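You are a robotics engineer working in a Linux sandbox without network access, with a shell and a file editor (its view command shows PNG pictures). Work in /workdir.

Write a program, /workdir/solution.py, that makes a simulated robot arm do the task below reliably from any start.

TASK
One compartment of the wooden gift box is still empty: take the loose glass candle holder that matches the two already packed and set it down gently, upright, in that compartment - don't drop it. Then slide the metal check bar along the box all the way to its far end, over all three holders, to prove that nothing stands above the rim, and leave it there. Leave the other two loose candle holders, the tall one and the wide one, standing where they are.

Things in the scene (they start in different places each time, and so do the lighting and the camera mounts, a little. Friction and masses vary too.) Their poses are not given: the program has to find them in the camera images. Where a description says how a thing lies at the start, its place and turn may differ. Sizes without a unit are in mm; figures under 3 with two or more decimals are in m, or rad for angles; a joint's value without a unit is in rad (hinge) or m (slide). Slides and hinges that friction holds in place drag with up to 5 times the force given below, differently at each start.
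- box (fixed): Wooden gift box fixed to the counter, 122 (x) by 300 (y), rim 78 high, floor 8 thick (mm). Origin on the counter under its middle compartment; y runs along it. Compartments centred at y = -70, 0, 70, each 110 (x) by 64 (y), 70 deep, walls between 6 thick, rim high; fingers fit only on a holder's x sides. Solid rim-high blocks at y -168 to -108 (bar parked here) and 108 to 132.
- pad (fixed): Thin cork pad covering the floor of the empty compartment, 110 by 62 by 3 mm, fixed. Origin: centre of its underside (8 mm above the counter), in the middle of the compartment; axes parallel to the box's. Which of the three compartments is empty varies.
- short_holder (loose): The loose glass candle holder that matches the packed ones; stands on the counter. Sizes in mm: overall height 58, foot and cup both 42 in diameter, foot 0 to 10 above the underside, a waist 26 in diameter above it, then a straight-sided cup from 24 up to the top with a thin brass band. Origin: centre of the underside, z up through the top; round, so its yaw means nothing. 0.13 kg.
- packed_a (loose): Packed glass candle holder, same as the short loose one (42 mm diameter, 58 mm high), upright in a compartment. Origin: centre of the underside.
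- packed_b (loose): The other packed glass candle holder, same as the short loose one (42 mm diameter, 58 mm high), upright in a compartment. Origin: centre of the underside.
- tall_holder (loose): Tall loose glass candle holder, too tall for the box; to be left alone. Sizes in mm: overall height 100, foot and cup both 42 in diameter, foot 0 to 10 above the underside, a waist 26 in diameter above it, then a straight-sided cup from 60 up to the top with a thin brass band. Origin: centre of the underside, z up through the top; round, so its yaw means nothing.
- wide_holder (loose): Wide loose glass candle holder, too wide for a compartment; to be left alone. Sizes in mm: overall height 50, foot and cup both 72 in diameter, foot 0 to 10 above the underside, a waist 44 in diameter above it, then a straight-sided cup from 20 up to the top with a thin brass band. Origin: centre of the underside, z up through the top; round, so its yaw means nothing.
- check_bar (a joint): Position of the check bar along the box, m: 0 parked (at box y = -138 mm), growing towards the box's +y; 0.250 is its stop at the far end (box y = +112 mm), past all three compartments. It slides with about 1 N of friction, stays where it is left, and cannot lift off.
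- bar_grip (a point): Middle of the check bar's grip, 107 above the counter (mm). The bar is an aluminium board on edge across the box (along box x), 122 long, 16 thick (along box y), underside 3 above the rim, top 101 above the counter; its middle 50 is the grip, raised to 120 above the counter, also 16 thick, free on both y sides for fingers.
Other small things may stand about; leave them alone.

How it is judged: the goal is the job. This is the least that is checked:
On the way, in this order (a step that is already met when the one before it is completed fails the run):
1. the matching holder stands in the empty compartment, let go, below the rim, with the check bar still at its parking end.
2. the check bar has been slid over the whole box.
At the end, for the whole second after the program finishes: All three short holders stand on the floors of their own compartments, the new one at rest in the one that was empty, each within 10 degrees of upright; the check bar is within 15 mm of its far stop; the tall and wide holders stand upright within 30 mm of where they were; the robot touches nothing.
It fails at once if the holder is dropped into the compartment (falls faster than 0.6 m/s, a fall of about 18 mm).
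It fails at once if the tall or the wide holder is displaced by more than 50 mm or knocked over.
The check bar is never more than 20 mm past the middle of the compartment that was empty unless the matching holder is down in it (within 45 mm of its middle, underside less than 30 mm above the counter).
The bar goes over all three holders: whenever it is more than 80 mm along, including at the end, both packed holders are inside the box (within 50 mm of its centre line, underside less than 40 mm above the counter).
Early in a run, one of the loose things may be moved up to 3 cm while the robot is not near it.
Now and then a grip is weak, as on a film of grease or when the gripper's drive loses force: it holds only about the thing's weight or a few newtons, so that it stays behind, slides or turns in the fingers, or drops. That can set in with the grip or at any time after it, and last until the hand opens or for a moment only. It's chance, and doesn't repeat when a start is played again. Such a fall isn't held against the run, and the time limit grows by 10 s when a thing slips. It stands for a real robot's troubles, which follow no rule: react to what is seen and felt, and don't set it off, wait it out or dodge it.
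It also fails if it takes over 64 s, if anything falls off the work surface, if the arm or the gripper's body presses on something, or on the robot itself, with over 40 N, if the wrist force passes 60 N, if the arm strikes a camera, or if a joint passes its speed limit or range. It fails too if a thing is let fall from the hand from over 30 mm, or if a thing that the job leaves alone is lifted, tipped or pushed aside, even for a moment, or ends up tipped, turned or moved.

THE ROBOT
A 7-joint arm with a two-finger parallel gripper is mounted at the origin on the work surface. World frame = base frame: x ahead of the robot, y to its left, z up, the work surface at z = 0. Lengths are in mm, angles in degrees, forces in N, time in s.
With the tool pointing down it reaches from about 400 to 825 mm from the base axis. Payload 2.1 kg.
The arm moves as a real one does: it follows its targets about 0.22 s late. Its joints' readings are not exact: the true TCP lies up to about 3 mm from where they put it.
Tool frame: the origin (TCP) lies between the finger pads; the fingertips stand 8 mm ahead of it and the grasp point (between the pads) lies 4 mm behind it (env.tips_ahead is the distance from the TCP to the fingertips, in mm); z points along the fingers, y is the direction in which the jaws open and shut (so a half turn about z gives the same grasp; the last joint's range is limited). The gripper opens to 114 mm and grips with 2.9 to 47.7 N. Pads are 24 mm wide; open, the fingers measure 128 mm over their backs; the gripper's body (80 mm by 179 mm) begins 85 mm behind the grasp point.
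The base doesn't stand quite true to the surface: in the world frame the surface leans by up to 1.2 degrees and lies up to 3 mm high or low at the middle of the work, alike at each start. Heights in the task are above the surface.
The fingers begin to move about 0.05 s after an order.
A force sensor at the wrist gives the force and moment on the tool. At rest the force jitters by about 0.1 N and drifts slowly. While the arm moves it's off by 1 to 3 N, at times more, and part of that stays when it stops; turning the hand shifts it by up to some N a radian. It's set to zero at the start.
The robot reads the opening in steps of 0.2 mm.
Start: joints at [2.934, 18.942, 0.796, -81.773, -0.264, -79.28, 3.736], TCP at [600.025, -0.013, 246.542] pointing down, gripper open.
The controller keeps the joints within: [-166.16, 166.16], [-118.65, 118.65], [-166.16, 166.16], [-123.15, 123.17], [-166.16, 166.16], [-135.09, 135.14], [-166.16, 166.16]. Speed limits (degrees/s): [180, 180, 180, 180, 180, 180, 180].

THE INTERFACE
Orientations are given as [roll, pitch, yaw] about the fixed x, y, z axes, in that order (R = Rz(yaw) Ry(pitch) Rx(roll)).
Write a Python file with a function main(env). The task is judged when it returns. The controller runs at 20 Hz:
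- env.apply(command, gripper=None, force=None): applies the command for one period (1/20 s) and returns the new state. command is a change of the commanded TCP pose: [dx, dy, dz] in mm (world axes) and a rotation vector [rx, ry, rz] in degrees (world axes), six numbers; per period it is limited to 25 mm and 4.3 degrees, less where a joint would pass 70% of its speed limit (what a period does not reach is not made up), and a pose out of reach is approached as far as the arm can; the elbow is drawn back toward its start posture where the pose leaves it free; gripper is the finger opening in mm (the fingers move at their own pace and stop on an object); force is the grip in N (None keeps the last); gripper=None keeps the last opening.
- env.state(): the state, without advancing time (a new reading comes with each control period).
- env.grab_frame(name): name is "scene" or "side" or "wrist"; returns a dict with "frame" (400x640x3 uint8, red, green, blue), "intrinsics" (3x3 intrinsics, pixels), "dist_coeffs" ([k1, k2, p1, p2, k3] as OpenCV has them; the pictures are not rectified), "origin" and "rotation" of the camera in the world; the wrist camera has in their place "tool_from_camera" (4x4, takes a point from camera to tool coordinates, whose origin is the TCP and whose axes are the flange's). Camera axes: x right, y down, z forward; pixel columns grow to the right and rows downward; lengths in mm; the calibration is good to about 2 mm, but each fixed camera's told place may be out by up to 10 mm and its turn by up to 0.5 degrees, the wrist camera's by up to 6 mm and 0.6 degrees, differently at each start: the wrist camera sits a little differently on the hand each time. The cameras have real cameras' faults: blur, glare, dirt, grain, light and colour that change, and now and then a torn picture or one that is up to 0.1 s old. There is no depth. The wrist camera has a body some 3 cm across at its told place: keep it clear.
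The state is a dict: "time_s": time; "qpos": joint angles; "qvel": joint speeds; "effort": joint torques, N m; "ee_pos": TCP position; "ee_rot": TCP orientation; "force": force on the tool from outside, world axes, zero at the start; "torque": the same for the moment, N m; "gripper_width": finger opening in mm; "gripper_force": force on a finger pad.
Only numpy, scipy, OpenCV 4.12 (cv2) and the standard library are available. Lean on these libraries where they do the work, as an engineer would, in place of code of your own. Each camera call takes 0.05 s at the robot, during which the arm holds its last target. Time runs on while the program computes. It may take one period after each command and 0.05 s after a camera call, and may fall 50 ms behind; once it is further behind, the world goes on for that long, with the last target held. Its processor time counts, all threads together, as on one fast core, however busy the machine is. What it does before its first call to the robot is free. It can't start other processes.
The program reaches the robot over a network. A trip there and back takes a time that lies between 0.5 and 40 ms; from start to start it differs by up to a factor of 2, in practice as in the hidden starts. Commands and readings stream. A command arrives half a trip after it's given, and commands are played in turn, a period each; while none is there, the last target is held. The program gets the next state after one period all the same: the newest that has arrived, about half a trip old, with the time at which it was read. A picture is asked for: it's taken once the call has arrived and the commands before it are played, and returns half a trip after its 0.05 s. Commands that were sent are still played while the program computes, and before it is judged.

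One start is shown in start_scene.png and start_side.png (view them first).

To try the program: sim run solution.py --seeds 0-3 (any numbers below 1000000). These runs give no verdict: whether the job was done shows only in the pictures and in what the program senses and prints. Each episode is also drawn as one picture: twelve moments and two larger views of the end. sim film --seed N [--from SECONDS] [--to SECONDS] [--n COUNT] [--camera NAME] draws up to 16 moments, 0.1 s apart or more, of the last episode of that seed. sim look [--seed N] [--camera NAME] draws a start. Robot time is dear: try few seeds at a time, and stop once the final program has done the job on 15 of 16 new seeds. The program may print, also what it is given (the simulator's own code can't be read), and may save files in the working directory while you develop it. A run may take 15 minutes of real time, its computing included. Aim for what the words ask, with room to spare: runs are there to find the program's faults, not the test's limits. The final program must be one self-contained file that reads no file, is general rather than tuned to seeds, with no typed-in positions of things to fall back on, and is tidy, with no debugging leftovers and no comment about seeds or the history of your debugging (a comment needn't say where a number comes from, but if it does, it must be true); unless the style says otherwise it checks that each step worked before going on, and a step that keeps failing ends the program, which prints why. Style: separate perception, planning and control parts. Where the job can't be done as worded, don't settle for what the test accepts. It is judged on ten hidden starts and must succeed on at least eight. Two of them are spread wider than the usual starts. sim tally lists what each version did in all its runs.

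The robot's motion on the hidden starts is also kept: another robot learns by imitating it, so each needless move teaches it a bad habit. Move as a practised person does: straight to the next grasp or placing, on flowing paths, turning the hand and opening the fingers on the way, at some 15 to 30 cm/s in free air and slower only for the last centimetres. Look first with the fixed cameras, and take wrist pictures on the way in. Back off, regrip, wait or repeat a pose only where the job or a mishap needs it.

View /workdir/start_scene.png

View /workdir/start_side.png

```bash
cd /workdir; ls -la; sim --help; nproc; python -V
```

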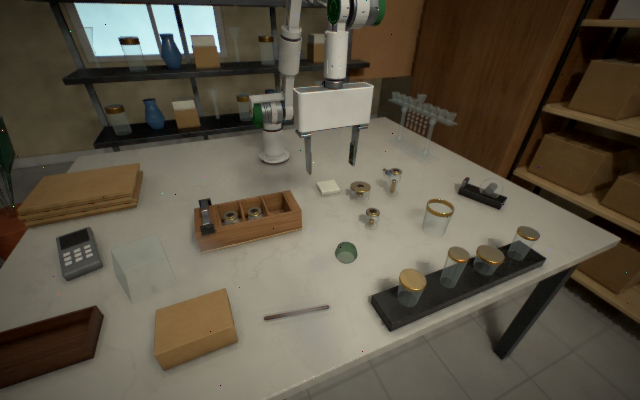

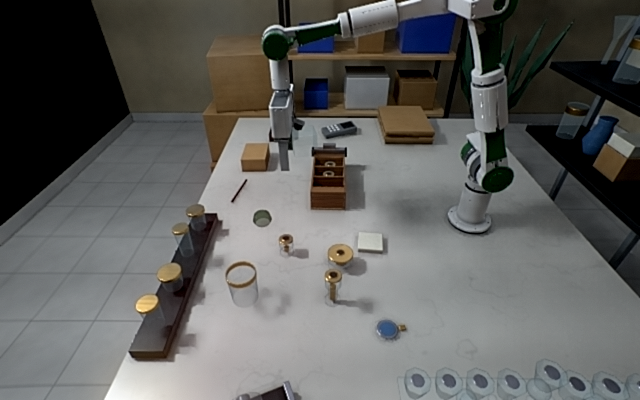

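```text
total 624
drwxr-xr-x  3 agent agent   4096 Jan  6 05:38 .
drwxr-xr-x 23 root  root    4096 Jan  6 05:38 ..
drwxr-xr-x  2 agent agent   4096 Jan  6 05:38 pics
-rw-r--r--  1 agent agent 311708 Jan  1  1970 start_scene.png
-rw-r--r--  1 agent agent 309194 Jan  1  1970 start_side.png
usage: sim [-h] {run,look,film,tally} ...

positional arguments:
  {run,look,film,tally}

options:
  -h, --help            show this help message and exit
4
Python 3.13.15
```

```bash
cd /workdir; sim run --help; sim look --help; sim film --help; sim tally; ls pics; python -c "import cv2,scipy,numpy;print(cv2.__version__,scipy.__version__,numpy.__version__)"; pip list 2>/dev/null
```

```bash
cd /workdir; python -c "
import cv2
a=cv2.imread('start_scene.png')[150:290,180:470];b=cv2.imread('start_side.png')[130:330,200:420]
cv2.imwrite('/tmp/a.png',cv2.resize(a,None,fx=5,fy=5,interpolation=cv2.INTER_CUBIC));cv2.imwrite('/tmp/b.png',cv2.resize(b,None,fx=5,fy=5,interpolation=cv2.INTER_CUBIC))"
```

View /tmp/a.png

View /tmp/b.png

```text
usage: sim run [-h] [--seeds SEEDS] [--film] program

positional arguments:
  program

options:
  -h, --help     show this help message and exit
  --seeds SEEDS
  --film
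usage: sim look [-h] [--seed SEED] [--camera CAMERA]

options:
  -h, --help       show this help message and exit
  --seed SEED
  --camera CAMERA
usage: sim film [-h] [--seed SEED] [--from START] [--to STOP] [--n N]
                [--camera CAMERA]

options:
  -h, --help       show this help message and exit
  --seed SEED
  --from START
  --to STOP
  --n N
  --camera CAMERA
no runs yet
4.12.0 1.16.1 2.3.5
```

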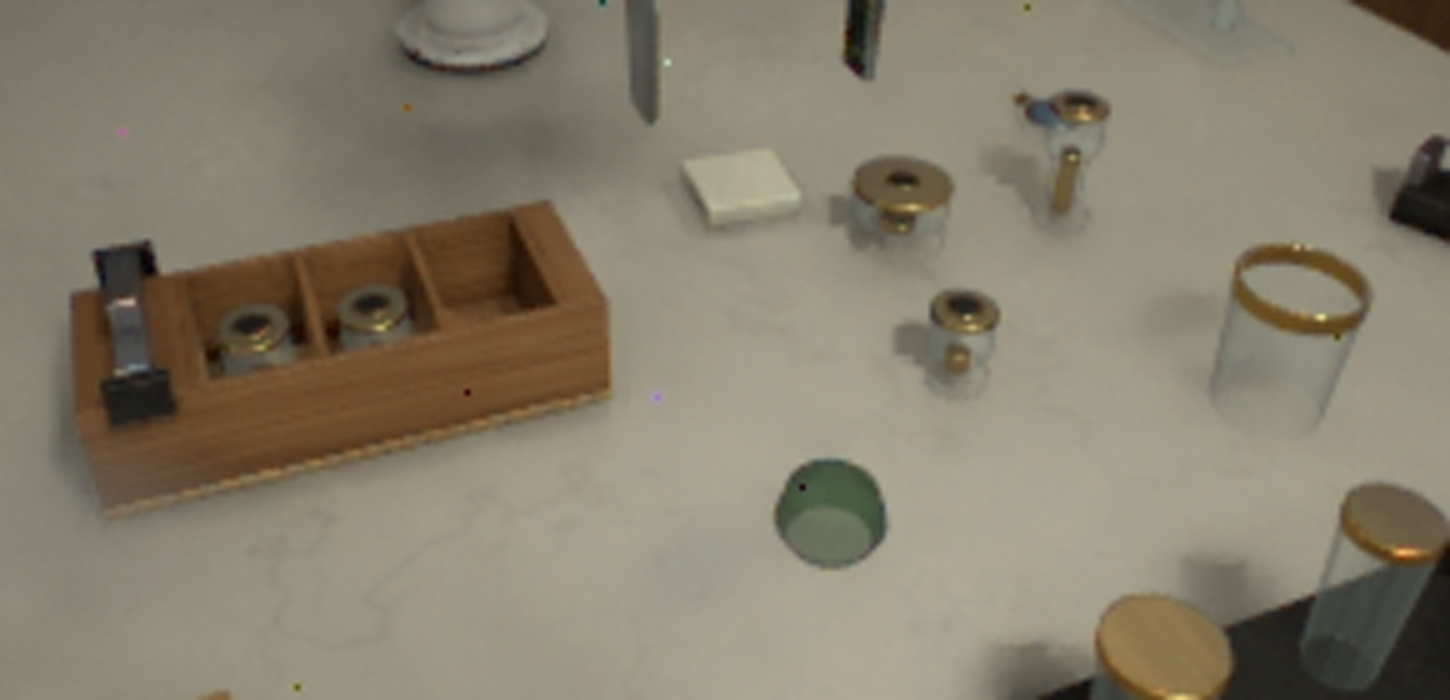

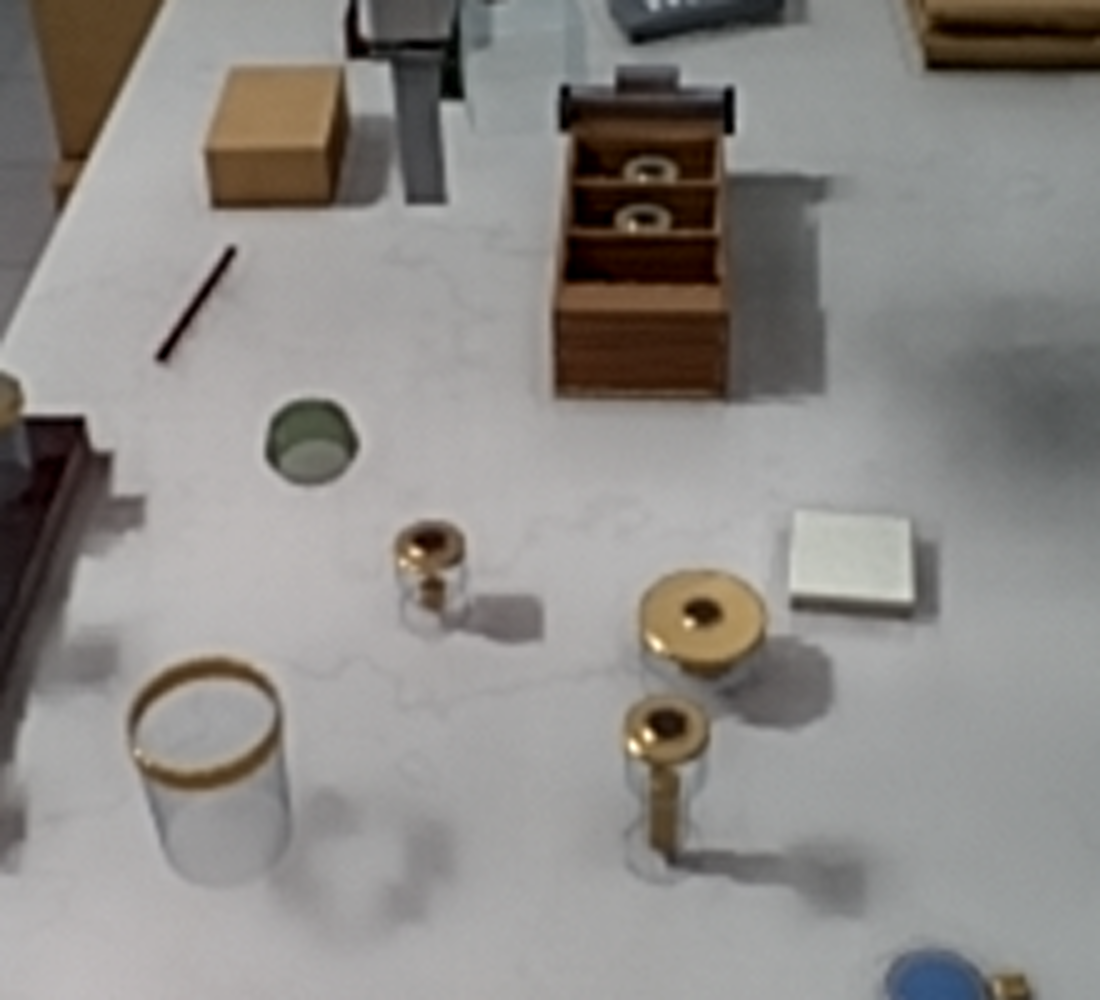

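```bash
cd /workdir; mkdir -p data dev; cat > dev/cap.py <<'E'
import pickle, numpy as np, os, time
def main(env):
    d={'state':env.state()}
    for n in ('scene','side','wrist'):
        d[n]=env.grab_frame(n)
    for n in ('scene','side','wrist'):
        d[n+'2']=env.grab_frame(n)
    k=int(abs(d['scene']['origin'][0])*1000)
    pickle.dump(d,open(f'data/start_{k}.pkl','wb'))
    np.set_printoptions(precision=3,suppress=True)
    print(k,env.tips_ahead,d['state'])
    for n in ('scene','side','wrist'):
        print(n,{a:b for a,b in d[n].items() if a!='frame'})
E
time sim run dev/cap.py --seeds 0-1; ls data pics
```

```text
seed 0: ran (1.84 s)
  peaks (forces smoothed over 0.04 s; joint_speed as a share of its limit): {'wrist_N': 0.21, 'joint_speed': 0.01}
  printed:
    1143926 8.0 {'time_s': 0.0, 'qpos': array([  2.858,  18.942,   0.982, -82.019,  -0.01 , -79.087,   3.739]), 'qvel': array([-0.424, -0.035, -0.047, -0.039, -0.19 , -0.068, -0.096]), 'effort': array([  0.275, -23.82 ,  -0.766,  10.08 ,  -0.356,  -0.014,   0.02 ]), 'ee_pos': array([599.43 ,   2.41 , 244.386]), 'ee_rot': array([-179.695,    0.065,    0.049]), 'force': array([0., 0., 0.]), 'torque': array([-0.002, -0.001, -0.003]), 'gripper_force': 0.0, 'gripper_width': 113.55999999999999}
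    scene {'intrinsics': array([[276.815,   0.   , 319.5  ],
           [  0.   , 276.815, 199.5  ],
           [  0.   ,   0.   ,   1.   ]]), 'dist_coeffs': array([ 0.001, -0.   ,  0.   ,  0.   ,  0.   ]), 'origin': array([1143.926, -253.084,  598.238]), 'rotation': array([-126.74 ,   -0.019,   68.41 ])}
    side {'intrinsics': array([[355.133,   0.   , 319.5  ],
           [  0.   , 355.133, 199.5  ],
           [  0.   ,   0.   ,   1.   ]]), 'dist_coeffs': array([-0.05,  0.06,  0.  ,  0.  ,  0.  ]), 'origin': array([475.506, 917.641, 747.634]), 'rotation': array([-125.403,   -1.143, -176.218])}
    wrist {'intrinsics': array([[352.444,   0.   , 319.167],
           [  0.   , 352.444, 194.389],
           [  0.   ,   0.   ,   1.   ]]), 'dist_coeffs': array([0.023, 0.   , 0.   , 0.   , 0.   ]), 'tool_from_camera': array([[  -0.001,   -0.965,   -0.262,   78.296],
           [   1.   ,   -0.   ,   -0.001,   -0.66 ],
           [   0.001,   -0.262,    0.965, -169.97 ],
           [   0.   ,    0.   ,    0.   ,    1.   ]])}
seed 1: ran (1.83 s)
  peaks (forces smoothed over 0.04 s; joint_speed as a share of its limit): {'wrist_N': 0.21, 'joint_speed': 0.01}
  printed:
    1148444 8.0 {'time_s': 0.0, 'qpos': array([  2.858,  18.942,   0.981, -82.019,  -0.01 , -79.086,   3.738]), 'qvel': array([-0.419, -0.021,  0.021, -0.008, -0.186, -0.096, -0.086]), 'effort': array([  0.276, -23.816,  -0.765,  10.085,  -0.352,  -0.012,   0.02 ]), 'ee_pos': array([599.433,   2.41 , 244.38 ]), 'ee_rot': array([-179.695,    0.065,    0.05 ]), 'force': array([0., 0., 0.]), 'torque': array([ 0.003, -0.006,  0.002]), 'gripper_force': 0.0, 'gripper_width': 113.55999999999999}
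    scene {'intrinsics': array([[276.815,   0.   , 319.5  ],
           [  0.   , 276.815, 199.5  ],
           [  0.   ,   0.   ,   1.   ]]), 'dist_coeffs': array([ 0.001, -0.   ,  0.   ,  0.   ,  0.   ]), 'origin': array([1148.445, -273.595,  556.161]), 'rotation': array([-124.552,   -0.251,   66.411])}
    side {'intrinsics': array([[355.133,   0.   , 319.5  ],
           [  0.   , 355.133, 199.5  ],
           [  0.   ,   0.   ,   1.   ]]), 'dist_coeffs': array([-0.05,  0.06,  0.  ,  0.  ,  0.  ]), 'origin': array([475.186, 931.648, 762.445]), 'rotation': array([-125.728,    0.921, -177.966])}
    wrist {'intrinsics': array([[352.444,   0.   , 319.167],
           [  0.   , 352.444, 194.389],
           [  0.   ,   0.   ,   1.   ]]), 'dist_coeffs': array([0.023, 0.   , 0.   , 0.   , 0.   ]), 'tool_from_camera': array([[  -0.001,   -0.965,   -0.262,   78.297],
           [   1.   ,   -0.   ,   -0.001,   -0.667],
           [   0.001,   -0.262,    0.965, -169.966],
           [   0.   ,    0.   ,    0.   ,    1.   ]])}
2 run
data:
start_1143926.pkl
start_1148444.pkl

pics:

real	0m5.319s
user	0m0.025s
sys	0m0.004s
```

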